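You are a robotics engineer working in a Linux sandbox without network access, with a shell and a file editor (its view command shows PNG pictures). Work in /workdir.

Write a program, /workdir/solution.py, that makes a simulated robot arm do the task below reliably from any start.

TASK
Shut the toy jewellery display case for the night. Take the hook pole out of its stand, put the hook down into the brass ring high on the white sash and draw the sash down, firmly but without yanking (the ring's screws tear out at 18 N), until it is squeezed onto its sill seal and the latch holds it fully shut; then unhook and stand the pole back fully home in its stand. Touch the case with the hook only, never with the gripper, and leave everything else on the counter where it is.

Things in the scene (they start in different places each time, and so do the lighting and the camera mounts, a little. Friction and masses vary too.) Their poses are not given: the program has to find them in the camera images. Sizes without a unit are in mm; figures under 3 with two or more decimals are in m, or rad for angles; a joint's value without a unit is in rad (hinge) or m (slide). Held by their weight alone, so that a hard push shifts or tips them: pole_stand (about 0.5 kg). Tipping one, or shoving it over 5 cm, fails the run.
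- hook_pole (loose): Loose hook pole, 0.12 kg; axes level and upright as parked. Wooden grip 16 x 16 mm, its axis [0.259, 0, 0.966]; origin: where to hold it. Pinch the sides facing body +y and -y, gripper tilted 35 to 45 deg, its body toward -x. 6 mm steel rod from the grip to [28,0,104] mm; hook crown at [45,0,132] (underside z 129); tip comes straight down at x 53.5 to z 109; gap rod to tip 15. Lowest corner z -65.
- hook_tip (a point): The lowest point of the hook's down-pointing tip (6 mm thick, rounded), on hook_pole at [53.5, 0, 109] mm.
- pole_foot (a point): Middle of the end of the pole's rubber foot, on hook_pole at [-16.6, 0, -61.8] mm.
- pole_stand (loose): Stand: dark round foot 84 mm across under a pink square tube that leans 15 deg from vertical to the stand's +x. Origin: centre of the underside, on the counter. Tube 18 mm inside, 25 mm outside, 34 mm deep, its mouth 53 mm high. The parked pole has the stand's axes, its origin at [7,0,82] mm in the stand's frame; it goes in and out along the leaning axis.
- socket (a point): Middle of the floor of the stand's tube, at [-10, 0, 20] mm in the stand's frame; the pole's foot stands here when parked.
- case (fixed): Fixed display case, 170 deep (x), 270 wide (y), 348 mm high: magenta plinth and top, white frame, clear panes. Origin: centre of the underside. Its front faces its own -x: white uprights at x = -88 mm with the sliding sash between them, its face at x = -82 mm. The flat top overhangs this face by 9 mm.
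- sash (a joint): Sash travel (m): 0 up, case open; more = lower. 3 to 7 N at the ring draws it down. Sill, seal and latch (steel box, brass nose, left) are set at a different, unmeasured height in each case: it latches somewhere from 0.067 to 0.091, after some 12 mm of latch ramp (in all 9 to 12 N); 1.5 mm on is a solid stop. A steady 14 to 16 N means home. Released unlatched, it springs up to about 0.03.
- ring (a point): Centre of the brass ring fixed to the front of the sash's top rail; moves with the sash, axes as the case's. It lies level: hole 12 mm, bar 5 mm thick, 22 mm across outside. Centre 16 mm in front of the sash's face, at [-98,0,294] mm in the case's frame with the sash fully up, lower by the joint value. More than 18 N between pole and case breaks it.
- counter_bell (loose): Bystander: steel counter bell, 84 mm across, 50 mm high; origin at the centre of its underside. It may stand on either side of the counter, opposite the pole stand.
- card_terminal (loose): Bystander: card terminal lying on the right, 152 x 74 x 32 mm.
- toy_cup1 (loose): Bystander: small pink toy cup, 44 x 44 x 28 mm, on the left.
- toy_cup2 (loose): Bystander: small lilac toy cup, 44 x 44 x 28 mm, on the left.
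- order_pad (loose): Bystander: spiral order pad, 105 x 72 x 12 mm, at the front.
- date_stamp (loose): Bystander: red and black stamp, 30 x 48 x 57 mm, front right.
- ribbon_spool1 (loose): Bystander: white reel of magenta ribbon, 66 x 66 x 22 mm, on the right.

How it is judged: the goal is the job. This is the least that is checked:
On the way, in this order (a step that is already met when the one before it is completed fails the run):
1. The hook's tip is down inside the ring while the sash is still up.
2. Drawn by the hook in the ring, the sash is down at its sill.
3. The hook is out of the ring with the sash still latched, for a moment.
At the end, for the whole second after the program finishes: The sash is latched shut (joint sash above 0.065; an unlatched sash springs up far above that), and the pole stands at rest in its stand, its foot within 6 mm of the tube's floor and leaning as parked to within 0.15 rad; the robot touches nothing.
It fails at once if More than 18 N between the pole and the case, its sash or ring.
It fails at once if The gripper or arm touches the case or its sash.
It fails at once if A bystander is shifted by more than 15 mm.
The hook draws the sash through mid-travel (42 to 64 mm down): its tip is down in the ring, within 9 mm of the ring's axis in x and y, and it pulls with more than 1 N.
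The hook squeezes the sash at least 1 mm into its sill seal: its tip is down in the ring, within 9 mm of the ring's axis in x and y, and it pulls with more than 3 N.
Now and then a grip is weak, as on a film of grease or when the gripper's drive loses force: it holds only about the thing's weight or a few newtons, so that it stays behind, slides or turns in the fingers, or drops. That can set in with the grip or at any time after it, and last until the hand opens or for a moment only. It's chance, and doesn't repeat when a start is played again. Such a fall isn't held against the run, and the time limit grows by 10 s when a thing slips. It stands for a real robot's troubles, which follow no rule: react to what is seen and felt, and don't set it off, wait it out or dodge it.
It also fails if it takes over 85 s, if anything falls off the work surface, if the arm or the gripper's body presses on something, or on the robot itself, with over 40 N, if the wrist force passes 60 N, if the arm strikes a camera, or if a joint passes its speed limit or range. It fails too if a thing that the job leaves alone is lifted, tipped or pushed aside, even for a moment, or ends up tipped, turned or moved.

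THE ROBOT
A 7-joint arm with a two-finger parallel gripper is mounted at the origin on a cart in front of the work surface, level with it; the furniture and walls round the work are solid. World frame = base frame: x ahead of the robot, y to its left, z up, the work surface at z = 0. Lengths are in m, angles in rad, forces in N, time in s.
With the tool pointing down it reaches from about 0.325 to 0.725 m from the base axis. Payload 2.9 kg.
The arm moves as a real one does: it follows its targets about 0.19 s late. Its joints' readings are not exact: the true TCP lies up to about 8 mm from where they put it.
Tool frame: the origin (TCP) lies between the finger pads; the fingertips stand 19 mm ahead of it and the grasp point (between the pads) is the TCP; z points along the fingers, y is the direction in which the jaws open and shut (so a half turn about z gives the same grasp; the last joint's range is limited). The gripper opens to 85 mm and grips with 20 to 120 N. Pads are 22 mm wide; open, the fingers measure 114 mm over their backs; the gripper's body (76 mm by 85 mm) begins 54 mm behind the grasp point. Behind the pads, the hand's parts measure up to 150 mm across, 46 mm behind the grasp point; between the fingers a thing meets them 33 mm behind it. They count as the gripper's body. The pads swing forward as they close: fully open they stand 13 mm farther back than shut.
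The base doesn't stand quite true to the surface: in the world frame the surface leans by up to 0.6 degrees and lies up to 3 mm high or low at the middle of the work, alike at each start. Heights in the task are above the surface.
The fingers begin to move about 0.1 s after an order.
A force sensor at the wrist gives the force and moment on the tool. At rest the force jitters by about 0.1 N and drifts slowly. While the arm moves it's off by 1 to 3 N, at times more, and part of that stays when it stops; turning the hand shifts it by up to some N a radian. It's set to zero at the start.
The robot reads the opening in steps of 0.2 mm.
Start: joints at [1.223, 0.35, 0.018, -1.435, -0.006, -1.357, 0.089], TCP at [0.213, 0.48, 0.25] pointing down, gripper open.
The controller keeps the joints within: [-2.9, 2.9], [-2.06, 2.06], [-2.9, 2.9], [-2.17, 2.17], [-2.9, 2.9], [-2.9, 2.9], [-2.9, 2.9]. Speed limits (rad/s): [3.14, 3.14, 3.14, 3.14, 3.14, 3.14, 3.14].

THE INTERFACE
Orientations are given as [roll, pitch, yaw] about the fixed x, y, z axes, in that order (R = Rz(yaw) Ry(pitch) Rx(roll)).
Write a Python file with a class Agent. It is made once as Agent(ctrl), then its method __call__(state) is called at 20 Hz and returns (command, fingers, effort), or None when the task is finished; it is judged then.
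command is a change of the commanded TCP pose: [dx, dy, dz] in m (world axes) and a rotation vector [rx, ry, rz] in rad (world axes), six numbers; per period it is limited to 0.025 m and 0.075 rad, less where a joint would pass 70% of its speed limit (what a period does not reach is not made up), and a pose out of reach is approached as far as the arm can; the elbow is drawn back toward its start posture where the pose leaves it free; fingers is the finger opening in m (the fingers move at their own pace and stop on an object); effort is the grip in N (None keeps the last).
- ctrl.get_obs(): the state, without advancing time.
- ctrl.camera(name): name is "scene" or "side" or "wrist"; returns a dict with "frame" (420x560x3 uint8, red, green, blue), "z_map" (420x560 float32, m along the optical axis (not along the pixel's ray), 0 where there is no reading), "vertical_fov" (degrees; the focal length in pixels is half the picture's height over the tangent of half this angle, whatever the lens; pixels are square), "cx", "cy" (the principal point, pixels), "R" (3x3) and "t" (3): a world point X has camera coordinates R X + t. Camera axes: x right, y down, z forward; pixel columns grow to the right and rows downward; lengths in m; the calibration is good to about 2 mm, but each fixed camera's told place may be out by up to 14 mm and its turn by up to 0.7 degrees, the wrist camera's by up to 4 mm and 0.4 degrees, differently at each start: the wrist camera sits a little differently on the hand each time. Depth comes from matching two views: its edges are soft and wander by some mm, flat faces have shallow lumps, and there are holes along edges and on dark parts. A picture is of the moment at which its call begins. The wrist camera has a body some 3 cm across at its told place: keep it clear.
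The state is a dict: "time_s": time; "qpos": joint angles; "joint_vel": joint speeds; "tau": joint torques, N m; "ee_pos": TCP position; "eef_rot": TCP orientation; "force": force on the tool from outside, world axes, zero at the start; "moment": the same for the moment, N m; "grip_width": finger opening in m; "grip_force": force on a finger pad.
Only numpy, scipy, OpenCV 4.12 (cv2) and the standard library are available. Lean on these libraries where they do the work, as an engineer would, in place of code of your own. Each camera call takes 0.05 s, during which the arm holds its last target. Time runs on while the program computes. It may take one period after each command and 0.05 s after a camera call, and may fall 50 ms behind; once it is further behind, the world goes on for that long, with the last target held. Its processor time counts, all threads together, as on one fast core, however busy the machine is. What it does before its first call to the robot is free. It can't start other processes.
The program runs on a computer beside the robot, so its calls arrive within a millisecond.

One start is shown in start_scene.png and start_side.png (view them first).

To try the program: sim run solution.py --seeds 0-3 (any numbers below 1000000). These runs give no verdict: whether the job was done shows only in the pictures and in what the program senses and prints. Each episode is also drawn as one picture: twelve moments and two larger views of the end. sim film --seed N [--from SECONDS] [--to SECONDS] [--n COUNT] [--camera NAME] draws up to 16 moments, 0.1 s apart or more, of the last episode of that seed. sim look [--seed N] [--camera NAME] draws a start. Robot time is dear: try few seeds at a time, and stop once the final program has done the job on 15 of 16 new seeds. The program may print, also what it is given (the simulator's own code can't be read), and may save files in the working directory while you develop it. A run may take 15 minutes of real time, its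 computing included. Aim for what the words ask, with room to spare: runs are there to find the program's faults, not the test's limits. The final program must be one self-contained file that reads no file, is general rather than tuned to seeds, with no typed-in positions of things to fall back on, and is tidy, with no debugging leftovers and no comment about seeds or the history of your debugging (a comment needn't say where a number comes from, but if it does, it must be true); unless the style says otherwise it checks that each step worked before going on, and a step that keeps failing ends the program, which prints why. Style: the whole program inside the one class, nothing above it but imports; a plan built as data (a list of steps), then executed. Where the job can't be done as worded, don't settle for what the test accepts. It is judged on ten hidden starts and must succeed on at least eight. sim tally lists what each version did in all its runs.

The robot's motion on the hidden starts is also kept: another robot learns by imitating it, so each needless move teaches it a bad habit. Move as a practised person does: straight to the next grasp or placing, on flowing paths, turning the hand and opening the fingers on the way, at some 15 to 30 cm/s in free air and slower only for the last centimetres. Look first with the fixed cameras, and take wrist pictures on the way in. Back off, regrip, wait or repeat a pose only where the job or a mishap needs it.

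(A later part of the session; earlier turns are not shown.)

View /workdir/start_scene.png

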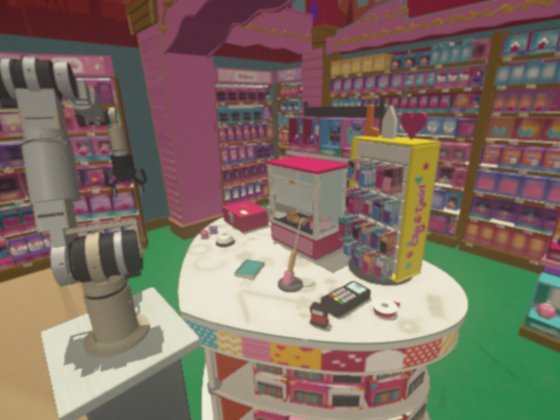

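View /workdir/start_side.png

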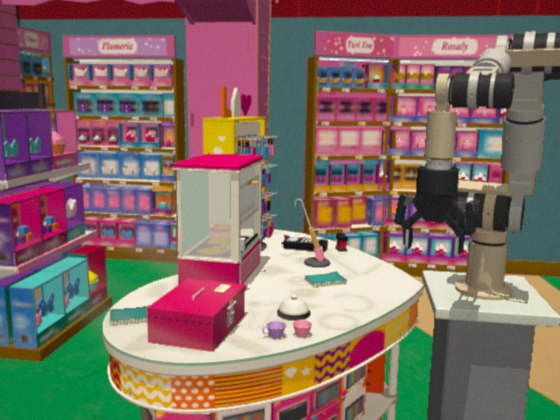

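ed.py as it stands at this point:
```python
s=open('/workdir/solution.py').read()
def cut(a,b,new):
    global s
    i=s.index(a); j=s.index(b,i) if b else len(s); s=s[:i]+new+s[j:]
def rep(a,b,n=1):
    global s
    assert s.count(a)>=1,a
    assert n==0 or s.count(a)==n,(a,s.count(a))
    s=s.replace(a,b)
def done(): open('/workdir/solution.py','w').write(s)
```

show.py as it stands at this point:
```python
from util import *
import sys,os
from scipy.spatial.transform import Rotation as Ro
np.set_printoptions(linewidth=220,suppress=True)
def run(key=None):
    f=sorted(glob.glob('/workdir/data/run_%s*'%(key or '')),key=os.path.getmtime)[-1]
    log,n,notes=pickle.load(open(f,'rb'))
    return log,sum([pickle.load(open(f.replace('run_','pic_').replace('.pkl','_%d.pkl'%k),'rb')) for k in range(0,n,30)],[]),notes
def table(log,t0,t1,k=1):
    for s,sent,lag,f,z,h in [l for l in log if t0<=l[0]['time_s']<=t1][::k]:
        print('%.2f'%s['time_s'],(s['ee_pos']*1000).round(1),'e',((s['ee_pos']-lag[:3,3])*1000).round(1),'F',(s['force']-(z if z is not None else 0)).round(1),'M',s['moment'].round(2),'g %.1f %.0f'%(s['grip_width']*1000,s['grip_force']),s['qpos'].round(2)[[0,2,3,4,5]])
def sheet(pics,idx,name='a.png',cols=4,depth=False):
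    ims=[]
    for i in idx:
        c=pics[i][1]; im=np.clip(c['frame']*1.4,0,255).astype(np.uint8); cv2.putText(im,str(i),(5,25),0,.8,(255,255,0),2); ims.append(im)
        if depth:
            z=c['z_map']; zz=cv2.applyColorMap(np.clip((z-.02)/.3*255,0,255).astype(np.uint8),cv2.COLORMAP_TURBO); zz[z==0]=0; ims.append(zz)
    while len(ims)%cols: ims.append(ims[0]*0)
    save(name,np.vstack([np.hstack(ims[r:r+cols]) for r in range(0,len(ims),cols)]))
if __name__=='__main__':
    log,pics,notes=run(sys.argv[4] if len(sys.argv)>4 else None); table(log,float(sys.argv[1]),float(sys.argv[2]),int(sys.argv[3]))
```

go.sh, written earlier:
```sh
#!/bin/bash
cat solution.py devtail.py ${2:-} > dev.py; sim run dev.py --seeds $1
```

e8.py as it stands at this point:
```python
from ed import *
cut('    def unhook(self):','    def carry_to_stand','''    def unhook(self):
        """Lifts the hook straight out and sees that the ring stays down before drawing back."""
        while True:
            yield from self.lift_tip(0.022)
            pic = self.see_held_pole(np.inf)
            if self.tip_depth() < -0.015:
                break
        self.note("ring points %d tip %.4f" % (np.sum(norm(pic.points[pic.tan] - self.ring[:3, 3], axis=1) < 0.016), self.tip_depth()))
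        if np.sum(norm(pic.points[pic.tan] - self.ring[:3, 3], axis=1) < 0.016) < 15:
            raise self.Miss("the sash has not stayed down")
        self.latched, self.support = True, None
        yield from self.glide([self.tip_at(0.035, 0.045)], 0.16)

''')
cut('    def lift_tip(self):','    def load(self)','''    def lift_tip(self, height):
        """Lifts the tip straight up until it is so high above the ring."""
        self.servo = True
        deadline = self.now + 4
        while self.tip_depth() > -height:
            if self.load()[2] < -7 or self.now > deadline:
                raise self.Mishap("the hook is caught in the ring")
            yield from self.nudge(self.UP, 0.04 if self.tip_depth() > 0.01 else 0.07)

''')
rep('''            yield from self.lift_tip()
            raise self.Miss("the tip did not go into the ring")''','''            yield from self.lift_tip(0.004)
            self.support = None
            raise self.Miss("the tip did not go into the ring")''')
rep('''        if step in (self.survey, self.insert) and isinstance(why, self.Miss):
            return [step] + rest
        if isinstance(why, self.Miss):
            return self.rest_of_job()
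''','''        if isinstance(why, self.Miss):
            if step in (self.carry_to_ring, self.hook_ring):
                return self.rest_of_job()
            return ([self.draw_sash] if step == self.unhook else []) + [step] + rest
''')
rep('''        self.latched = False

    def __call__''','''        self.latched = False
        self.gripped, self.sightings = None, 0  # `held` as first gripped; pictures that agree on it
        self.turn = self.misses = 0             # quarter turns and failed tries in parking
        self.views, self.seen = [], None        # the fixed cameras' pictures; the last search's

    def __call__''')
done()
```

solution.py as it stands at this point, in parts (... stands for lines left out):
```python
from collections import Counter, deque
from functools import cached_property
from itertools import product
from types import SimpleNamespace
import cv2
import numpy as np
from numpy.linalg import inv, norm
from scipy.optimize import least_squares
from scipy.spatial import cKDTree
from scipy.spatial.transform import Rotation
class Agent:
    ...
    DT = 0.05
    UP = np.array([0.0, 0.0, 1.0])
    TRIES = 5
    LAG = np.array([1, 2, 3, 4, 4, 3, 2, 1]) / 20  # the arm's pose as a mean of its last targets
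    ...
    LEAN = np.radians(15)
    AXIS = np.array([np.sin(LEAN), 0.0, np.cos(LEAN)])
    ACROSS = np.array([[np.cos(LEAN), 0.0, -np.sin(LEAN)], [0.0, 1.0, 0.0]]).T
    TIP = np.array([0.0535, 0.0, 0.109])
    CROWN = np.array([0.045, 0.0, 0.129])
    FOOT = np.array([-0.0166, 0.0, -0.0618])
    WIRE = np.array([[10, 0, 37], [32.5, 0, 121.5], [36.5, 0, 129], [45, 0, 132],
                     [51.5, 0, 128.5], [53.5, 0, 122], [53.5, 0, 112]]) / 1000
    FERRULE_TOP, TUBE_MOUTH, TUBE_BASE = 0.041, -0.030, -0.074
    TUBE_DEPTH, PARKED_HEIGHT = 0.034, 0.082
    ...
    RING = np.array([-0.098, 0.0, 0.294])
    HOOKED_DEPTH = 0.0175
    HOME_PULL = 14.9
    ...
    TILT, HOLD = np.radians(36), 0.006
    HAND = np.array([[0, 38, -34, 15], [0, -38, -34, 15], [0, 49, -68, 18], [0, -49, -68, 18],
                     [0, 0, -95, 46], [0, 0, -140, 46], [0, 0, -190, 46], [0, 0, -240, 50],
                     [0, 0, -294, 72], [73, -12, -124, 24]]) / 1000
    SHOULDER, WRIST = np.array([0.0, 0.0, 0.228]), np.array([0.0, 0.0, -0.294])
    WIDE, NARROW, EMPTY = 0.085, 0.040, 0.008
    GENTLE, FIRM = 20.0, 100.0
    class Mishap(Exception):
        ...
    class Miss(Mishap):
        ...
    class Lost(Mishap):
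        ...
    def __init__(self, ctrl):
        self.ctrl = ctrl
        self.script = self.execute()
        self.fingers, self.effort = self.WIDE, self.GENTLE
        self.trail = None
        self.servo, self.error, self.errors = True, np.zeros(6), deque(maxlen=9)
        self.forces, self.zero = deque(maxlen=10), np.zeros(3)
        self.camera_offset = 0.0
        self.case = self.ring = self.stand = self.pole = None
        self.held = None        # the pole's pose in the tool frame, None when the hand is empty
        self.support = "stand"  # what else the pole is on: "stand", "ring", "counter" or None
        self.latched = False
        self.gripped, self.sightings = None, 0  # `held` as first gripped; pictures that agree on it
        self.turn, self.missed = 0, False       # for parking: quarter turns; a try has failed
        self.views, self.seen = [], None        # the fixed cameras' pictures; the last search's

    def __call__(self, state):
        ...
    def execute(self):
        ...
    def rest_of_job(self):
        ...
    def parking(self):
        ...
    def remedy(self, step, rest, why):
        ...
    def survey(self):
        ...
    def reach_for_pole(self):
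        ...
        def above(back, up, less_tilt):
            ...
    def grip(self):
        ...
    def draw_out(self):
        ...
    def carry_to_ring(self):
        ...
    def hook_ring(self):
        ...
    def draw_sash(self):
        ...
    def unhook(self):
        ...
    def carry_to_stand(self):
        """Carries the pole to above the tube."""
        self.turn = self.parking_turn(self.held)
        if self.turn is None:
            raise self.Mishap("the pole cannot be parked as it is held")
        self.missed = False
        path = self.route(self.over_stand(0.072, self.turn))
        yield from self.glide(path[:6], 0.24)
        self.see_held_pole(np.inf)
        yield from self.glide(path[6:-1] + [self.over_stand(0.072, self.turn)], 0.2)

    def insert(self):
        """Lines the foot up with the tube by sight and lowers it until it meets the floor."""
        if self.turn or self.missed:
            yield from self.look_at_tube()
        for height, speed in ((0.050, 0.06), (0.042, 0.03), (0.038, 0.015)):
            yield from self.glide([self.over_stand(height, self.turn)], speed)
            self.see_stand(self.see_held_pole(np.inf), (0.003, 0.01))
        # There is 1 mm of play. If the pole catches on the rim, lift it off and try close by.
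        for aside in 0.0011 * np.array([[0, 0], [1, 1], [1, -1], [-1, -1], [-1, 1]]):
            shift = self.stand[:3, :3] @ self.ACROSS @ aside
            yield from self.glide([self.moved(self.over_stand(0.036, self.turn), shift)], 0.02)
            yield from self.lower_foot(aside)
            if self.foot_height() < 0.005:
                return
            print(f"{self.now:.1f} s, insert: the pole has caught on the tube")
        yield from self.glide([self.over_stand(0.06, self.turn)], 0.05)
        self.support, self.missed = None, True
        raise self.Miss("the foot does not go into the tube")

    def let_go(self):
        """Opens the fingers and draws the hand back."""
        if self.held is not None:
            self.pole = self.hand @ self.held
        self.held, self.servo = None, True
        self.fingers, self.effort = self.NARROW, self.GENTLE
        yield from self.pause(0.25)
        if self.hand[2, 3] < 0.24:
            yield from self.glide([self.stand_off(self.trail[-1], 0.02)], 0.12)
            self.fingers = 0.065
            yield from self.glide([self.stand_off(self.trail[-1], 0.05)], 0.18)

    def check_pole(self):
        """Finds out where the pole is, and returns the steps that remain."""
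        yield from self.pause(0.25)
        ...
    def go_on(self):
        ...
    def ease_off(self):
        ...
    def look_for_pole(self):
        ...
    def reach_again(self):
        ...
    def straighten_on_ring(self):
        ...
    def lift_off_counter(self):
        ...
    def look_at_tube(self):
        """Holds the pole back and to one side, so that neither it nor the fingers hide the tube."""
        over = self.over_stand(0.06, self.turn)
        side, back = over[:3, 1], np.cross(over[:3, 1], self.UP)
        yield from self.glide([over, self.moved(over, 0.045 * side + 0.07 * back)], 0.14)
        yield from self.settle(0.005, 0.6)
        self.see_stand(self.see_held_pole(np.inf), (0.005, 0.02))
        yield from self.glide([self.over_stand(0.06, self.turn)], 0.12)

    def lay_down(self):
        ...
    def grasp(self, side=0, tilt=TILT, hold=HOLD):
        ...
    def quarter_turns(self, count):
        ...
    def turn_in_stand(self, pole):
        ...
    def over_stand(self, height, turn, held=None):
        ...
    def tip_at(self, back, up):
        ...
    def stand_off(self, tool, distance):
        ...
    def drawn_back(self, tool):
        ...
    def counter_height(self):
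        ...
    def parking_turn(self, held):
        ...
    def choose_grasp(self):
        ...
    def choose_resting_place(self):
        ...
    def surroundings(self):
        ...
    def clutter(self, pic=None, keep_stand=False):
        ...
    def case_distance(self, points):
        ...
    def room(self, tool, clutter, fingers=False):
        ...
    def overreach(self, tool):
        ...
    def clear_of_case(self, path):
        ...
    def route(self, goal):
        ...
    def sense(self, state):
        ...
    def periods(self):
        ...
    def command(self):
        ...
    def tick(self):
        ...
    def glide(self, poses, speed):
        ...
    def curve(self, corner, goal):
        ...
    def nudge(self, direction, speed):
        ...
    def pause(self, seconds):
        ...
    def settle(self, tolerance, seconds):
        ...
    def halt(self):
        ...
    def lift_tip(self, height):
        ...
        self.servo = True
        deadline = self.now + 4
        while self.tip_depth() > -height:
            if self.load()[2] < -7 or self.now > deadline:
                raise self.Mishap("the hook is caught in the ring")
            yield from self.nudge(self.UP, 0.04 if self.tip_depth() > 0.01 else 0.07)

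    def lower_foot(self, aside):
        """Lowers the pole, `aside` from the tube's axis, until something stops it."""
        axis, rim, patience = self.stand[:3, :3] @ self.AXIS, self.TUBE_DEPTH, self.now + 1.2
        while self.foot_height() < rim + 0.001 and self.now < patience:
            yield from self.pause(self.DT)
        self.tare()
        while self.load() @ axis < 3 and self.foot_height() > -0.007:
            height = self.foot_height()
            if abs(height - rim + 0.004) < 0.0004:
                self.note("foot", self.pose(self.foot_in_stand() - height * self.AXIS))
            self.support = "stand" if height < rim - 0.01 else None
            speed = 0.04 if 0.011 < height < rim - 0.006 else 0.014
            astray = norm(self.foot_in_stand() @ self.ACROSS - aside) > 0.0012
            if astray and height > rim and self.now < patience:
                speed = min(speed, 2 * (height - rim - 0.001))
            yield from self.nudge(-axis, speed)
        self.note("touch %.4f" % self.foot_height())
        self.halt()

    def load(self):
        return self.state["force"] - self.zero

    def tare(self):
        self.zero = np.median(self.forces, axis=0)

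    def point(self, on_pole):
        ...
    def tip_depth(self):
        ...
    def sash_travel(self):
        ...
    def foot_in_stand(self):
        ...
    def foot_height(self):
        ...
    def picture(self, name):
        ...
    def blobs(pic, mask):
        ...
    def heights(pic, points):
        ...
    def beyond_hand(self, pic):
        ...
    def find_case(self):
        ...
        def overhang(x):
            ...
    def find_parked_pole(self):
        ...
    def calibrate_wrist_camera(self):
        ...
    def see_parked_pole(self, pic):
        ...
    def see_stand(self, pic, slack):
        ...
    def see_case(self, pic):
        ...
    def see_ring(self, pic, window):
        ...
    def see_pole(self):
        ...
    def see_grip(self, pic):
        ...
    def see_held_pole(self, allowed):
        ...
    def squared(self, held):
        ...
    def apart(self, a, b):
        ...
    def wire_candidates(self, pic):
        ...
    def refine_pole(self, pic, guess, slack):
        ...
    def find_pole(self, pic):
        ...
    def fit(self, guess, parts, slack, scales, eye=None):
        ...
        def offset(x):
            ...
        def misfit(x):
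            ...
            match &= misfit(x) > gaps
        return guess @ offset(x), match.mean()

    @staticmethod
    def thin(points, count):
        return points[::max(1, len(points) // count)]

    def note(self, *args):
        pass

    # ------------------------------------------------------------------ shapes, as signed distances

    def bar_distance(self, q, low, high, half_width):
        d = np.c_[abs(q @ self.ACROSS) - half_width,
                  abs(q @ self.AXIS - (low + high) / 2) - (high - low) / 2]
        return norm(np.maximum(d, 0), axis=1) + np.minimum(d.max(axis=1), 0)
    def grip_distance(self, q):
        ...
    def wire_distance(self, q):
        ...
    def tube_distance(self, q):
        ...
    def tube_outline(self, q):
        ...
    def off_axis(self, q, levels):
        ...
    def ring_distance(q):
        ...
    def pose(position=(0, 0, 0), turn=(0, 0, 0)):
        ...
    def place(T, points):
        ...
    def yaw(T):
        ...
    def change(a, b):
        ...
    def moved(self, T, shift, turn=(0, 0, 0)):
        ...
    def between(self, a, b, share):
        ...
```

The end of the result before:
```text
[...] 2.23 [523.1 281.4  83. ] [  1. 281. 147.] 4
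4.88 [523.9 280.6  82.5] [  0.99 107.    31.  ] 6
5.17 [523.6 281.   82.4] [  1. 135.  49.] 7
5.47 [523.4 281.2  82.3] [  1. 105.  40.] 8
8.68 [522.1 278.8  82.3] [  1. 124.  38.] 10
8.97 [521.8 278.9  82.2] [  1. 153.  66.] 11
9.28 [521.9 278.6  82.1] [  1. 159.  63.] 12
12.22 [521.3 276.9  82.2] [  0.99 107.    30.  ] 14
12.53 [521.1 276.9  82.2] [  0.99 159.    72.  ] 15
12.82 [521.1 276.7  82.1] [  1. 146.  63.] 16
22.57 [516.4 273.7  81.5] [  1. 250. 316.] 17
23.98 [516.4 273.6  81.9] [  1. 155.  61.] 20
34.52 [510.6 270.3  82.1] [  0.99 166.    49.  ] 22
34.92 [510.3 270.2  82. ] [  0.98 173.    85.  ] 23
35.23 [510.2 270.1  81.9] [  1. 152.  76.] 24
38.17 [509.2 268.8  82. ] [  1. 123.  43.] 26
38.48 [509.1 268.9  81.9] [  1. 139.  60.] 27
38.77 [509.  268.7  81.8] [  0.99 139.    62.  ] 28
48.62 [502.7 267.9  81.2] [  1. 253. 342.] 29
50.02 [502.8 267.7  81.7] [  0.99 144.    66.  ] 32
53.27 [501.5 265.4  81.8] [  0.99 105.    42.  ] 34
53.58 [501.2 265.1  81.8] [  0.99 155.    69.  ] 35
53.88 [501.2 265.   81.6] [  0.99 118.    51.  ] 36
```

```bash
cd /workdir && cat > e12.py <<'EOF'
from ed import *
cut('    def insert(self):','    def let_go(self):','''    def insert(self):
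        """Lines the foot up with the tube by sight and lowers it until it meets the floor.

        There is only 1 mm of play, and the arm strays when it turns back, so every try is one
        long descent.
        """
        axis = self.stand[:3, :3] @ self.AXIS
        if self.turn or self.misses > 1:
            yield from self.look_at_tube()
        # After two misses, try round the spot where the tube is seen.
        angle = 2 * np.pi * self.misses / 3
        aside = 0.0012 * (self.misses > 1) * np.array([np.cos(angle), np.sin(angle)])
        for height, speed in ((0.050, 0.06), (0.042, 0.03), (0.038, 0.015)):
            shift = self.stand[:3, :3] @ self.ACROSS @ aside
            yield from self.glide([self.moved(self.over_stand(height, self.turn), shift)], speed)
            self.see_stand(self.see_held_pole(np.inf), (0.003, 0.01))
        yield from self.glide([self.moved(self.over_stand(0.037, self.turn), shift)], 0.015)
        self.tare()
        while self.load() @ axis < 2:
            yield from self.lower_foot(aside)
            if self.foot_height() < 0.005:
                return
            # An edge that has only just caught slips in under the pressure.
            yield from self.pause(0.3)
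        yield from self.glide([self.over_stand(0.066, self.turn)], 0.08)
        self.support, self.misses = None, self.misses + 1
        raise self.Miss("the pole has caught on the tube")

''')
cut('    def lower_foot(self, aside):','    def load(self):','''    def lower_foot(self, aside):
        """Lowers the pole, `aside` from the tube's axis, until something stops it."""
        axis, rim = self.stand[:3, :3] @ self.AXIS, self.TUBE_DEPTH
        while self.load() @ axis < 3 and self.foot_height() > -0.007:
            height = self.foot_height()
            if abs(height - rim + 0.004) < 0.0004:
                self.note("foot", self.pose(self.foot_in_stand() - height * self.AXIS))
            self.support = "stand" if height < rim - 0.01 else None
            if height > rim - 0.006:
                astray = norm(self.foot_in_stand() @ self.ACROSS - aside) > 0.001
                speed = 0.005 if astray else 0.014
            else:
                speed = 0.04 if height > 0.011 else 0.014
            yield from self.nudge(-axis, speed)
        self.note("touch %.4f" % self.foot_height())
        self.halt()

''')
rep("        self.missed = False\n","        self.misses = 0\n")
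rep("self.turn, self.missed = 0, False       # for parking: quarter turns; a try has failed","self.turn = self.misses = 0             # for parking: quarter turns; failed tries")
rep('''        yield from self.glide([self.over_stand(0.06, self.turn)], 0.12)
''','''        yield from self.glide([over], 0.12)
''')
rep('''        over = self.over_stand(0.06, self.turn)
        side, back = over[:3, 1], np.cross(over[:3, 1], self.UP)
        yield from self.glide([over, self.moved(over, 0.045 * side + 0.07 * back)], 0.14)
''','''        over = self.over_stand(0.072, self.turn)
        side, back = over[:3, 1], np.cross(over[:3, 1], self.UP)
        yield from self.glide([over, self.moved(over, 0.045 * side + 0.07 * back)], 0.14)
''')
rep('''        yield from self.glide([over], 0.12)
''','''        yield from self.glide([self.over_stand(0.072, self.turn)], 0.12)
''')
done()
EOF
python3 e12.py; ./go.sh 11-13 | cut -c1-150
```

```text
seed 11: ran (20.9 s, 0.15 s of it while the program computed)
  peaks (forces smoothed over 0.04 s; joint_speed as a share of its limit): {'wrist_N': 13.38, 'joint_speed': 0.26}
  printed:
    0.27 case [697.1  54.3   0. ] [ 0.   0.  -8.9] 0 pic 2 cpu 11
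    0.27 pole [532.9 277.   82. ] [0. 0. 0.] 0 pic 2 cpu 11
    1.77 rough [526.7 280.6  82.6] [0.1 4.2 0.6] 0.99 pic 3 cpu 39
    2.17 parked [526.9 281.3  82. ] [0.1 4.3 0.5] 0.99 pic 4 cpu 71
    4.37 held [ 0.6 -0.  -0.6] [-0.   0.3 -0. ] [1.   1.16 1.  ] pic 5 cpu 39
    5.57 ring [607.1  62.8 279.9] [ 0.   0.  -8.9] [  0.99 104.  ] pic 7 cpu 47
    6.12 ring [608.   61.9 280.7] [ 0.   0.  -8.9] [  1. 215.] pic 8 cpu 35
    7.37 tip [0.4 1.8 0.7] [0.  0.  0.2] 0 pic 9 cpu 57
    7.42 tip [ 0.3  1.9 -0.4] [0.  0.  0.2] 0 pic 9 cpu 59
    8.22 bearing 0.0171
    13.22 home 0.0815 pull 14.4
    14.32 ring points 525 tip -0.0280
    17.27 foot [-0.3  0.3  0.1] [0. 0. 0.] 0 pic 20 cpu 86
    18.47 touch -0.0006
    19.52 case [703.6  46.9   0. ] [ 0.   0.  -8.3] 0.86 pic 21 cpu 11
    19.52 search [526.9 280.3  81. ] [0.9 4.4 2.7] 0.85 pic 21 cpu 67
    19.52 found on stand [526.9 280.3  81. ] [1.  4.4 2.9] 0 pic 21 cpu 83
    19.52 foot [-1.1 -1.   0.5] [0. 0. 0.] 0 pic 21 cpu 83
    The sash is latched and the pole is back in its stand.
    saved 0f99f2
seed 12: ran (23.62 s, 0.32 s of it while the program computed)
  peaks (forces smoothed over 0.04 s; joint_speed as a share of its limit): {'wrist_N': 12.47, 'joint_speed': 0.53}
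  printed:
    0.26 case [709.8  97.6   0. ] [ 0.  0. -5.] 0 pic 2 cpu 7
    0.26 pole [ 497.3 -205.6   82. ] [0. 0. 0.] 0 pic 2 cpu 11
    3.36 rough [ 496.1 -195.1   89.9] [0.2 4.2 2.8] 0.98 pic 3 cpu 65
    3.71 parked [ 495.8 -195.1   90.1] [-0.1  4.2  1.5] 0.99 pic 4 cpu 63
    5.91 held [-0.6 -0.   0.9] [-0.  -0.3 -0. ] [0.98 1.15 1.  ] pic 5 cpu 31
    7.46 ring [615.4  97.5 292.6] [ 0.  0. -5.] [  1. 202.] pic 7 cpu 39
    7.86 ring [615.6  97.6 292. ] [ 0.  0. -5.] [  1. 197.] pic 8 cpu 43
    9.16 tip [0.2 0.8 0.8] [-0.1 -0.1  0.1] 0 pic 9 cpu 63
    9.21 tip [ 0.   0.8 -0.9] [-0.1 -0.1  0.1] 0 pic 9 cpu 66
    9.96 bearing 0.0177
    14.61 home 0.0730 pull 14.1
    15.76 ring points 657 tip -0.0279
    19.81 foot [ 0.2  0.3 -0. ] [0. 0. 0.] 0 pic 20 cpu 120
    21.01 touch -0.0002
    22.06 case [715.3  88.9   0. ] [ 0.   0.  -5.2] 1.0 pic 21 cpu 27
    22.06 search [ 495.  -193.4   89.9] [-0.3  4.1  1. ] 0.77 pic 21 cpu 94
    22.06 found on stand [ 495.1 -195.8   89.9] [-1.   4.1  2.2] 0 pic 21 cpu 110
    22.06 foot [-0.5 -1.5  1.3] [0. 0. 0.] 0 pic 21 cpu 110
    The sash is latched and the pole is back in its stand.
    saved f1f109
seed 13: ran (25.03 s, 0.28 s of it while the program computed)
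  peaks (forces smoothed over 0.04 s; joint_speed as a share of its limit): {'wrist_N': 12.98, 'joint_speed': 0.64}
  printed:
    0.28 case [733.4  79.9   0. ] [ 0.   0.  -4.1] 0 pic 2 cpu 11
    0.28 pole [ 466.7 -162.7   82. ] [0. 0. 0.] 0 pic 2 cpu 11
    3.18 rough [ 479.2 -150.4   88.6] [ 0.7  3.6 11.2] 0.97 pic 3 cpu 55
    3.63 parked [ 478.8 -151.    88.3] [-0.4  3.8  9.1] 0.99 pic 4 cpu 51
    5.88 held [-2.  -0.   0.8] [-0.   0.1  0. ] [0.99 0.89 1.  ] pic 5 cpu 35
    7.23 ring [645.4  86.2 290.9] [ 0.   0.  -4.1] [  0.99 182.  ] pic 7 cpu 35
    7.68 ring [644.8  86.8 290.2] [ 0.   0.  -4.1] [  1. 238.] pic 8 cpu 35
    8.93 tip [-0.2  0.4  0.1] [-0.1 -0.1  0. ] 0 pic 9 cpu 65
    9.68 bearing 0.0171
    16.33 home 0.0917 pull 14.3
    17.48 ring points 660 tip -0.0258
    21.33 foot [ 0.2  0.1 -0.1] [0. 0. 0.] 0 pic 23 cpu 156
    22.53 touch -0.0006
    23.58 case [746.3  79.5   0. ] [ 0.   0.  -4.2] 1.0 pic 24 cpu 15
    23.58 search [ 477.  -151.8   88.7] [-0.5  3.9 10.8] 0.78 pic 24 cpu 163
    23.58 found on stand [ 477.1 -151.9   88.8] [-0.3  3.9 11.5] 0 pic 24 cpu 179
    23.58 foot [-0.2 -1.7  1.2] [0. 0. 0.] 0 pic 24 cpu 179
    The sash is latched and the pole is back in its stand.
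    saved b16f27
seed 11 drawn, picture: /workdir/pics/film_52_11.png
seed 12 drawn, picture: /workdir/pics/film_52_12.png
seed 13 drawn, picture: /workdir/pics/film_52_13.png
3 run
```

```bash
cd /workdir && python3 - <<'EOF'
from show import *
im=np.full((700,1500,3),255,np.uint8)
for j,key in enumerate(('0f99','f1f1','b16f')):
    log,pics,notes=run(key); t0=[n[0] for n in notes if n[1].startswith('bearing')][0]; t1=[n[0] for n in notes if n[1].startswith('home')][0]
    L=[l for l in log if t0<=l[0]['time_s']<=t1+1.2]; z=np.array([l[0]['ee_pos'][2] for l in L])*1e3; F=np.array([l[0]['force']-l[4] for l in L]); d=z.min()-z
    for f in range(0,20,2): cv2.line(im,(j*500,650-f*35),(j*500+480,650-f*35),(220,220,220)); cv2.putText(im,str(f),(j*500,650-f*35),0,.4,(0,0,0))
    for x in range(-25,1,5): cv2.line(im,(j*500+470+x*18,0),(j*500+470+x*18,700),(220,220,220))
    m=d>-25
    for c,col in ((2,(255,0,0)),(0,(0,0,255))):
        P=np.c_[j*500+470+d[m]*18,650-F[m,c]*35].astype(np.int32); cv2.polylines(im,[P],False,col,1)
    print(key,'end F',F[np.argmax(F[:,2])].round(1),'after release',F[-4:].mean(0).round(1),'zero',L[0][4].round(1))
save('a.png',im)
EOF
```

View /workdir/a.png

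```text
0f99 end F [-1.2  0.6 14.5] after release [-0.   0.1 -0.3] zero [-0.6  0.  -1.3]
f1f1 end F [-1.2 -0.  14.2] after release [-0.2  0.1  0. ] zero [-0.1  0.1 -1.3]
b16f end F [-1.   0.2 14.4] after release [ 0.4 -0.   0.2] zero [ 0.1  0.6 -1.7]
```

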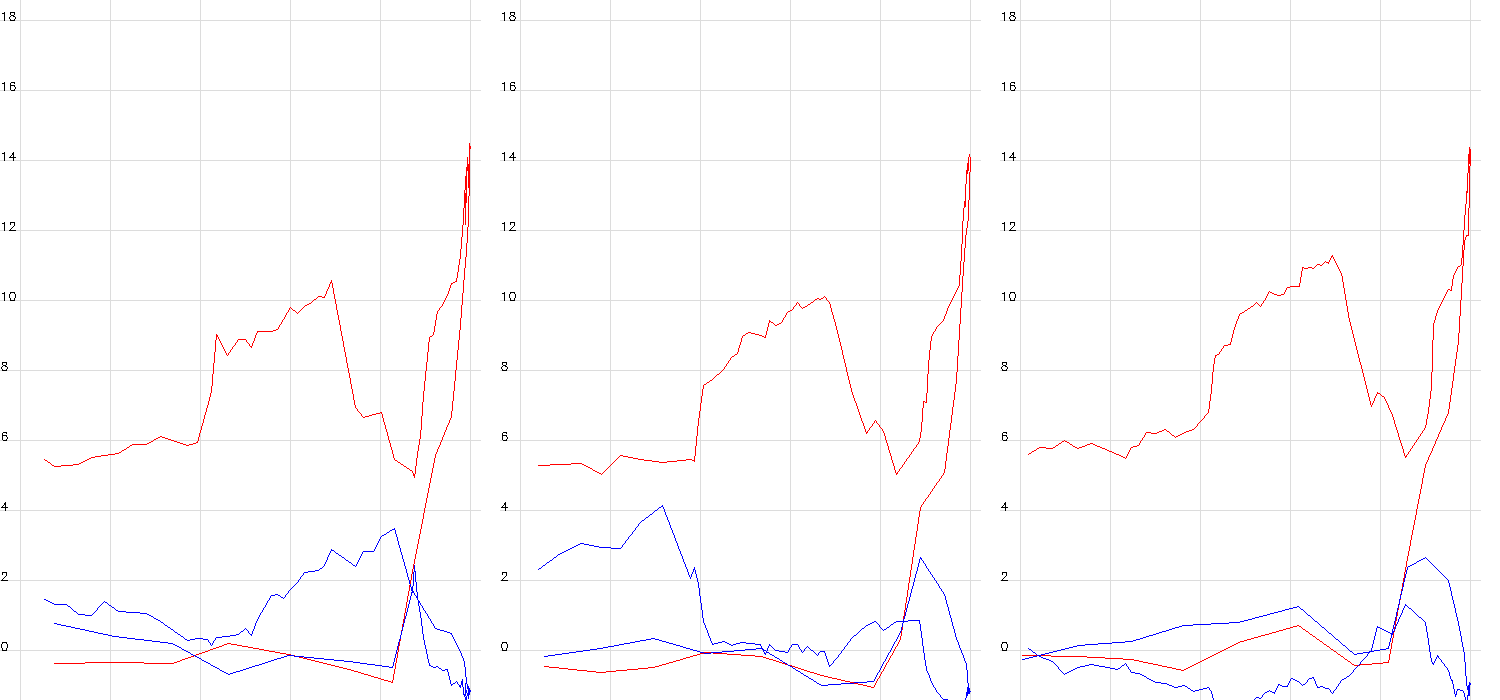

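```bash
cd /workdir && cp solution.py v3_notes.py && cat > strip.py <<'EOF'
import re
s=open('v3_notes.py').read()
s=re.sub(r'\n +if abs\([^\n]*:\n +self\.note\([^\n]*','',s)
s=re.sub(r'\n +self\.note\([^\n]*','',s)
s=s.replace('''
    def note(self, *args):
        pass
''','')
open('solution.py','w').write(s)
EOF
python3 strip.py; grep -n "note" solution.py; awk 'length>100{print FILENAME": "FNR": "length}' solution.py; python3 -m pyflakes solution.py; wc -l solution.py; sed -n 1,470p solution.py
```

```text
solution.py: 395: 101
solution.py: 412: 108
solution.py: 478: 102
solution.py: 486: 102
solution.py: 571: 102
solution.py: 580: 106
solution.py: 596: 102
solution.py: 814: 101
solution.py: 826: 106
solution.py: 872: 102
solution.py: 895: 111
solution.py: 904: 103
solution.py: 932: 107
solution.py: 990: 103
solution.py: 1024: 103
1175 solution.py
from collections import Counter, deque
from functools import cached_property
from itertools import product
from types import SimpleNamespace

import cv2
import numpy as np
from numpy.linalg import inv, norm
from scipy.optimize import least_squares
from scipy.spatial import cKDTree
from scipy.spatial.transform import Rotation


class Agent:
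    """Shuts the display case with the hook pole and parks the pole again.

    The plan is a list of steps. Each step is a generator that yields once per control period
    and raises Mishap when its check fails; the plan is then rebuilt from where the pole is.
    Poses are 4x4 matrices in the world frame unless said otherwise; units are m, rad, N, s.
    """

    DT = 0.05
    UP = np.array([0.0, 0.0, 1.0])
    TRIES = 5
    LAG = np.array([1, 2, 3, 4, 4, 3, 2, 1]) / 20  # the arm's pose as a mean of its last targets

    # The pole in its own frame. `self.stand` is the pose that a properly parked pole has, so
    # the stand's tube is described in this frame too, by distances along AXIS.
    LEAN = np.radians(15)
    AXIS = np.array([np.sin(LEAN), 0.0, np.cos(LEAN)])
    ACROSS = np.array([[np.cos(LEAN), 0.0, -np.sin(LEAN)], [0.0, 1.0, 0.0]]).T
    TIP = np.array([0.0535, 0.0, 0.109])
    CROWN = np.array([0.045, 0.0, 0.129])
    FOOT = np.array([-0.0166, 0.0, -0.0618])
    WIRE = np.array([[10, 0, 37], [32.5, 0, 121.5], [36.5, 0, 129], [45, 0, 132],
                     [51.5, 0, 128.5], [53.5, 0, 122], [53.5, 0, 112]]) / 1000
    FERRULE_TOP, TUBE_MOUTH, TUBE_BASE = 0.041, -0.030, -0.074
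    TUBE_DEPTH, PARKED_HEIGHT = 0.034, 0.082

    # The ring in the case's frame, and how far the tip is below its centre while pulling.
    RING = np.array([-0.098, 0.0, 0.294])
    HOOKED_DEPTH = 0.0175
    HOME_PULL = 14.9

    # The hand: usual tilt and hold on the pole, and spheres (x, y, z, radius) round its
    # body with the fingers no more than NARROW apart.
    TILT, HOLD = np.radians(36), 0.006
    HAND = np.array([[0, 38, -34, 15], [0, -38, -34, 15], [0, 49, -68, 18], [0, -49, -68, 18],
                     [0, 0, -95, 46], [0, 0, -140, 46], [0, 0, -190, 46], [0, 0, -240, 50],
                     [0, 0, -294, 72], [73, -12, -124, 24]]) / 1000
    SHOULDER, WRIST = np.array([0.0, 0.0, 0.228]), np.array([0.0, 0.0, -0.294])
    WIDE, NARROW, EMPTY = 0.085, 0.040, 0.008
    GENTLE, FIRM = 20.0, 100.0

    class Mishap(Exception):
        """A step did not work."""

    class Miss(Mishap):
        """A step did not work, but the pole is still properly in the hand."""

    class Lost(Mishap):
        """The fingers hold something, but it is not known how."""

    def __init__(self, ctrl):
        self.ctrl = ctrl
        self.script = self.execute()
        self.fingers, self.effort = self.WIDE, self.GENTLE
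        self.trail = None
        self.servo, self.error, self.errors = True, np.zeros(6), deque(maxlen=9)
        self.forces, self.zero = deque(maxlen=10), np.zeros(3)
        self.camera_offset = 0.0
        self.case = self.ring = self.stand = self.pole = None
        self.held = None        # the pole's pose in the tool frame, None when the hand is empty
        self.support = "stand"  # what else the pole is on: "stand", "ring", "counter" or None
        self.latched = False
        self.gripped, self.sightings = None, 0  # `held` as first gripped; pictures that agree on it
        self.turn = self.misses = 0             # for parking: quarter turns; failed tries
        self.views, self.seen = [], None        # the fixed cameras' pictures; the last search's

    def __call__(self, state):
        self.sense(state)
        self.forces.append(state["force"])
        if self.trail is None:
            self.trail = deque([self.hand] * 5, maxlen=5)
            self.orders = deque([self.hand] * len(self.LAG), maxlen=len(self.LAG))
            self.sent = self.due = self.hand
            self.sent_at = self.now - self.DT
        if next(self.script, "finished") == "finished":
            return None
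        return self.command(), self.fingers, self.effort

    # ------------------------------------------------------------------ the plan

    def execute(self):
        plan = [self.survey, self.reach_for_pole, self.grip, self.draw_out] + self.rest_of_job()
        failures = Counter()
        while plan:
            step = plan.pop(0)
            try:
                plan += (yield from step()) or []
            except self.Mishap as why:
                failures[step.__name__] += 1
                print(f"{self.now:.1f} s, {step.__name__}: {why}")
                if failures[step.__name__] >= self.TRIES:
                    print(f"Giving up: {step.__name__} keeps failing.")
                    return
                self.halt()
                plan = self.remedy(step, plan, why)
        print("The sash is latched and the pole is back in its stand.")

    def rest_of_job(self):
        """The steps that follow once the pole is in the hand and clear of its stand."""
        shutting = [self.carry_to_ring, self.hook_ring, self.draw_sash, self.unhook]
        return ([] if self.latched else shutting) + self.parking()

    def parking(self):
        return [self.carry_to_stand, self.insert, self.let_go, self.check_pole]

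    def remedy(self, step, rest, why):
        """The plan after a mishap: try again, or rest the pole somewhere and take it afresh."""
        if isinstance(why, self.Miss):
            if step in (self.carry_to_ring, self.hook_ring):
                return self.rest_of_job()
            return ([self.draw_sash] if step == self.unhook else []) + [step] + rest
        if self.held is None:
            return [self.let_go, self.check_pole]
        if self.support:
            return [self.ease_off, self.let_go, self.check_pole]
        if isinstance(why, self.Lost) or self.parking_turn(self.held) is None:
            return [self.lay_down, self.let_go, self.check_pole]
        return self.parking()

    # ------------------------------------------------------------------ the steps

    def survey(self):
        """Finds the case and the parked pole roughly, with the fixed cameras."""
        yield
        self.views = [self.picture("scene"), self.picture("side")]
        for pic in self.views:
            pic.points[:, 2] = self.heights(pic, pic.points)
        self.case = self.find_case()
        self.ring = self.case @ self.pose(self.RING)
        self.pole = self.stand = self.find_parked_pole()
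        self.calibrate_wrist_camera()

    def reach_for_pole(self):
        """Swings over to the parked pole, taking wrist pictures on the way down to it."""
        def above(back, up, less_tilt):
            return self.pole @ self.pose((-back, 0, up)) @ self.grasp(tilt=self.TILT - less_tilt)

        goal = above(0.045, 0.12, 0.12)
        start, end = self.hand[:3, 3], goal[:3, 3]
        corner = (start + end) / 2
        corner[:2] *= (norm(start[:2]) + norm(end[:2])) / norm(corner[:2]) - 1
        corner[2] = max(start[2], end[2]) + 0.02
        yield from self.glide(self.curve(corner, goal), 0.28)
        yield from self.glide([above(0.035, 0.09, 0.08)], 0.16)
        self.see_parked_pole(self.picture("wrist"))
        yield from self.glide([above(0.015, 0.04, 0.02)], 0.14)
        pic = self.picture("wrist")
        self.see_stand(pic, (0.005, 0.1))
        self.pole = self.moved(self.pole, 0, self.UP * (self.yaw(self.stand) - self.yaw(self.pole)))
        self.pole, match = self.refine_pole(pic, self.pole, [0.005] * 3 + [0.02, 0.02, 0.01])
        if match < 0.7:
            raise self.Mishap("the pole does not look as expected")
        self.fingers = self.NARROW
        yield from self.glide([above(0.003, 0.008, 0)], 0.11)
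        yield from self.glide([above(0, 0, 0)], 0.05)

    def grip(self):
        """Closes the fingers on the pole."""
        self.fingers = 0.026
        yield from self.settle(0.002, 0.8)
        # Close gently, so that the pole lines up with the pads before they bite.
        for self.fingers in (0.022, 0.019, 0.016, 0.013, 0.0):
            yield from self.pause(self.DT)
        for _ in range(14):
            if self.state["grip_force"] > 5:
                self.effort = min(self.FIRM, self.effort + 40)
            yield from self.pause(self.DT)
            if self.state["grip_force"] > self.FIRM / 2:
                break
        else:
            raise self.Mishap("the grip does not build up")
        self.effort = self.FIRM
        if not self.EMPTY < self.state["grip_width"] < 0.018:
            raise self.Mishap("the fingers did not close flat on the grip")
        self.held = self.gripped = self.squared(inv(self.hand) @ self.pole)
        self.sightings = 0

    def draw_out(self):
        """Draws the pole out along the tube and checks that it comes along."""
        turn = self.turn_in_stand(self.hand @ self.held)
        yield from self.glide([self.over_stand(0.036, turn), self.over_stand(0.052, turn)], 0.1)
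        self.see_held_pole(0.009)
        yield from self.glide([self.over_stand(0.066, turn)], 0.14)
        self.support = None

    def carry_to_ring(self):
        """Carries the hook to above the ring, measuring the ring on the way down to it."""
        goal = self.tip_at(0.045, 0.08)
        start = self.trail[-1][:3, 3]
        corner = np.r_[0.8 * start[:2] + 0.2 * goal[:2, 3], goal[2, 3]]
        path = self.clear_of_case(self.curve(corner, goal))
        yield from self.glide(path[:6], 0.25)
        self.see_held_pole(0.012)
        yield from self.glide(path[6:], 0.25)
        self.see_ring(self.see_held_pole(0.012), 0.05)
        yield from self.glide([self.tip_at(0.022, 0.048)], 0.11)
        if not self.see_ring(self.see_held_pole(0.012), 0.05):
            raise self.Miss("the ring is not in sight")

    def hook_ring(self):
        """Lowers the tip through the ring until the hook's crown bears on it."""
        yield from self.glide([self.tip_at(0.003, 0.021)], 0.09)
        yield from self.glide([self.tip_at(0, 0.015), self.tip_at(0, 0.008)], 0.04)
        self.see_held_pole(0.012)
        yield from self.glide([self.tip_at(0, 0.007)], 0.04)
        self.support = "ring"
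        self.tare()
        bearing, free_depth = 0, -0.02
        while bearing < 3 and self.tip_depth() < self.HOOKED_DEPTH + 0.012:
            bearing = bearing + 1 if self.load()[2] > 1.8 else 0
            if not bearing:
                free_depth = self.tip_depth()
            if 0.008 < free_depth < 0.014 and norm(self.load()) < 1.2:
                self.tare()
            if norm(self.load()) > 9:
                break
            astray = norm(self.point(self.TIP)[:2] - self.ring[:2, 3]) > 0.002
            yield from self.nudge(-self.UP, 0.006 if astray and free_depth < -0.003 else 0.03)
        if bearing < 3 or free_depth < 0.010:
            self.see_held_pole(0.012)
            yield from self.lift_tip(0.004)
            self.support = None
            raise self.Miss("the tip did not go into the ring")

    def draw_sash(self):
        """Draws the sash down: briskly at first, then by feel over the latch and into the seal."""
        self.servo = False
        travels, pulls, steady, on_ramp = deque(maxlen=6), deque(maxlen=6), 0, False
        looked, deadline = self.now, self.now + 15
        while steady < 4 or np.ptp(travels) > 0.0003:
            pull = norm(self.load())
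            pulls.append(pull)
            travels.append(self.sash_travel())
            steady = steady + 1 if pull > self.HOME_PULL - 0.9 else 0
            on_ramp |= pull > (7.5 if travels[-1] > 0.045 else 10) or travels[-1] > 0.072
            if on_ramp:
                # Motion that is ordered but not yet made will add to the pull at the solid stop.
                pending = max(2500 * (self.due[2, 3] - self.sent[2, 3]), pull - pulls[0])
                speed = np.clip(0.004 * (self.HOME_PULL - pull - pending), -0.02, 0.012)
            else:
                speed = np.interp(travels[-1], [0.036, 0.046], [0.05, 0.016])
            if travels[-1] > 0.105 or self.now > deadline:
                raise self.Mishap("the sash does not come home")
            yield from self.nudge(-self.UP, speed)
            if self.now > looked + 0.5 and pull < 11:
                looked = self.now
                self.see_held_pole(0.015)
        self.ring[2, 3] = self.point(self.TIP)[2] + self.HOOKED_DEPTH + 0.0015
        if travels[-1] < 0.06:
            raise self.Mishap("the sash is stuck above its sill")

    def unhook(self):
        """Lifts the hook straight out and sees that the ring stays down before drawing back."""
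        while True:
            yield from self.lift_tip(0.022)
            pic = self.see_held_pole(np.inf)
            if self.tip_depth() < -0.015:
                break
        if np.sum(norm(pic.points[pic.tan] - self.ring[:3, 3], axis=1) < 0.016) < 15:
            raise self.Miss("the sash has not stayed down")
        self.latched, self.support = True, None
        yield from self.glide([self.tip_at(0.035, 0.045)], 0.16)

    def carry_to_stand(self):
        """Carries the pole to above the tube."""
        self.turn = self.parking_turn(self.held)
        if self.turn is None:
            raise self.Mishap("the pole cannot be parked as it is held")
        self.misses = 0
        path = self.route(self.over_stand(0.072, self.turn))
        yield from self.glide(path[:6], 0.24)
        self.see_held_pole(np.inf)
        yield from self.glide(path[6:-1] + [self.over_stand(0.072, self.turn)], 0.2)

    def insert(self):
        """Lines the foot up with the tube by sight and lowers it until it meets the floor.

        There is only 1 mm of play, and the arm strays when it turns back, so every try is one
        long descent.
        """
        axis = self.stand[:3, :3] @ self.AXIS
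        if self.turn or self.misses > 1:
            yield from self.look_at_tube()
        # After two misses, try round the spot where the tube is seen.
        angle = 2 * np.pi * self.misses / 3
        aside = 0.0012 * (self.misses > 1) * np.array([np.cos(angle), np.sin(angle)])
        for height, speed in ((0.050, 0.06), (0.042, 0.03), (0.038, 0.015)):
            shift = self.stand[:3, :3] @ self.ACROSS @ aside
            yield from self.glide([self.moved(self.over_stand(height, self.turn), shift)], speed)
            self.see_stand(self.see_held_pole(np.inf), (0.003, 0.01))
        yield from self.glide([self.moved(self.over_stand(0.037, self.turn), shift)], 0.015)
        self.tare()
        while self.load() @ axis < 2:
            yield from self.lower_foot(aside)
            if self.foot_height() < 0.005:
                return
            # An edge that has only just caught slips in under the pressure.
            yield from self.pause(0.3)
        yield from self.glide([self.over_stand(0.066, self.turn)], 0.08)
        self.support, self.misses = None, self.misses + 1
        raise self.Miss("the pole has caught on the tube")

    def let_go(self):
        """Opens the fingers and draws the hand back."""
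        if self.held is not None:
            self.pole = self.hand @ self.held
        self.held, self.servo = None, True
        self.fingers, self.effort = self.NARROW, self.GENTLE
        yield from self.pause(0.25)
        if self.hand[2, 3] < 0.24:
            yield from self.glide([self.stand_off(self.trail[-1], 0.02)], 0.12)
            self.fingers = 0.065
            yield from self.glide([self.stand_off(self.trail[-1], 0.05)], 0.18)

    def check_pole(self):
        """Finds out where the pole is, and returns the steps that remain."""
        yield from self.pause(0.25)
        yield from self.look_for_pole()
        foot = self.place(inv(self.stand) @ self.pole, self.FOOT) - self.FOOT
        crown = self.place(inv(self.ring) @ self.pole, self.CROWN)
        if norm(foot @ self.ACROSS) < 0.012 and foot @ self.AXIS < self.TUBE_DEPTH - 0.004:
            self.support = "stand"
        elif norm(crown[:2]) < 0.025 and self.place(self.pole, self.CROWN)[2] > 0.16:
            self.support = "ring"
        else:
            self.support = "counter"
        if self.support == "counter":
            return [self.reach_again, self.grip, self.lift_off_counter]
        if self.support == "ring":
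            return [self.reach_again, self.grip, self.straighten_on_ring,
                    self.draw_sash, self.unhook] + self.parking()
        if self.latched and foot @ self.AXIS < 0.004 and self.turn_in_stand(self.pole) == 0:
            return []
        return [self.reach_again, self.grip, self.draw_out, self.go_on]

    # ------------------------------------------------------------------ the steps after a mishap

    def go_on(self):
        """Goes on with the job if the pole is held the usual way, else parks it for a new grip."""
        yield from ()
        usual = norm(self.change(inv(self.held), self.grasp())[3:]) < 0.25
        return self.rest_of_job() if usual else self.parking()

    def ease_off(self):
        """Takes the load off a slipped pole, so that its support carries it alone."""
        if self.support == "ring":
            for _ in range(60):
                if self.load()[2] < 1.5:
                    break
                yield from self.nudge(self.UP, 0.04)
        self.halt()

    def look_for_pole(self):
        """Looks from where the hand is, then from above the likely places in turn."""
        if self.see_pole():
            return
        self.fingers = self.WIDE
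        last = self.place(self.pole, self.WIRE[0])
        front, stand = self.place(self.case, np.array([-0.2, 0.0, 0.0])), self.stand[:3, 3]
        for spot in (last, front, stand, 2 * front - stand):
            # Beside the case, look from farther out, so that its corner hides nothing.
            aside = self.place(inv(self.case), spot)[1]
            y = spot[1] + 0.06 * np.sign(aside) * (0.1 < abs(aside) < 0.2)
            lookout = self.pose((min(0.9 * spot[0], front[0]), y, 0.25)) @ self.grasp(tilt=0.3)
            yield from self.glide(self.route(lookout), 0.25)
            yield from self.pause(0.3)
            if self.see_pole():
                return
        raise self.Mishap("the pole is nowhere in sight")

    def reach_again(self):
        """Brings the open hand round the pole wherever it has come to rest."""
        for _ in range(3):
            grasp, expected = self.choose_grasp(), self.pole
            self.fingers = self.WIDE if self.support == "stand" else self.NARROW
            yield from self.glide(self.route(self.stand_off(self.pole @ grasp, 0.055)), 0.22)
            yield from self.settle(0.004, 0.6)
            if not self.see_pole() and not self.see_grip(self.seen):
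                raise self.Mishap("the pole is no longer where it was seen")
            goal = self.drawn_back(self.pole @ grasp)
            if self.apart(self.pole, expected) < 0.015 and (
                    self.support != "counter" or self.room(goal, self.clutter(self.seen), True) > 0):
                break
        else:
            raise self.Mishap("the pole does not keep still")
        if self.support == "stand":
            self.see_stand(self.seen, (0.005, 0.05))
        self.fingers = self.NARROW
        yield from self.glide([self.stand_off(goal, 0.012)], 0.09)
        yield from self.glide([goal], 0.03)

    def straighten_on_ring(self):
        """Swings the pole, gripped as it hung, back to upright about the ring."""
        hanging = self.hand @ self.held
        crown = self.place(hanging, self.CROWN)
        upright = self.pose(crown, self.UP * self.yaw(self.ring))
        pivot = hanging @ self.pose(self.CROWN)
        self.ring[2, 3] = crown[2] - 0.0025
        yield from self.glide([self.between(pivot, upright, share) @ self.pose(-self.CROWN) @ inv(self.held)
                               for share in np.linspace(0.2, 1, 5)], 0.05)
        yield from self.glide([self.tip_at(0, 0.004 - self.HOOKED_DEPTH)], 0.02)
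        yield from self.settle(0.0015, 0.8)
        self.see_held_pole(0.015)

    def lift_off_counter(self):
        """Lifts the pole, then parks it, or lays it down where it can be gripped better."""
        # A pole that stands leaning on the case is drawn away from it as it rises.
        upright = (self.pole[:3, :3] @ self.AXIS)[2]
        away = self.UP - upright * self.case[:3, 0]
        yield from self.glide([self.moved(self.trail[-1], 0.05 * away)], 0.1)
        self.see_held_pole(np.inf)
        self.support, self.gripped = None, self.held
        if self.parking_turn(self.held) is None:
            return [self.lay_down, self.let_go, self.check_pole]
        return self.parking()

    def look_at_tube(self):
        """Holds the pole back and to one side, so that neither it nor the fingers hide the tube."""
        over = self.over_stand(0.072, self.turn)
        side, back = over[:3, 1], np.cross(over[:3, 1], self.UP)
        yield from self.glide([over, self.moved(over, 0.045 * side + 0.07 * back)], 0.14)
        yield from self.settle(0.005, 0.6)
        self.see_stand(self.see_held_pole(np.inf), (0.005, 0.02))
        yield from self.glide([self.over_stand(0.072, self.turn)], 0.12)

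    def lay_down(self):
        """Lays the pole on a free part of the counter."""
        goal = self.choose_resting_place()
        yield from self.glide(self.route(self.moved(goal, 0.05 * self.UP)), 0.2)
        yield from self.glide([self.moved(goal, 0.015 * self.UP)], 0.08)
        yield from self.pause(0.2)
        self.tare()
        while self.load()[2] < 2.5 and self.hand[2, 3] > goal[2, 3] + 0.002:
            yield from self.nudge(-self.UP, 0.02)
        self.halt()

    # ------------------------------------------------------------------ choosing poses

    def grasp(self, side=0, tilt=TILT, hold=HOLD):
        """The tool's pose in the pole's frame; `side` counts quarter turns about the grip."""
        return (self.quarter_turns(side) @ self.pose(hold * self.AXIS, (0, -tilt, 0))
                @ self.pose(turn=(np.pi, 0, 0)))

    def quarter_turns(self, count):
        return self.pose(turn=self.AXIS * count * np.pi / 2)

    def turn_in_stand(self, pole):
        turn = Rotation.from_matrix(self.stand[:3, :3].T @ pole[:3, :3]).as_rotvec()
        return round(turn @ self.AXIS / (np.pi / 2)) % 4

    def over_stand(self, height, turn, held=None):
        """The tool's pose that puts the foot `height` above the tube's floor."""
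        pole = self.stand @ self.pose(height * self.AXIS) @ self.quarter_turns(turn)
        return pole @ inv(self.held if held is None else held)

    def tip_at(self, back, up):
        """The tool's pose that puts the upright pole's tip in front of and above the ring."""
```

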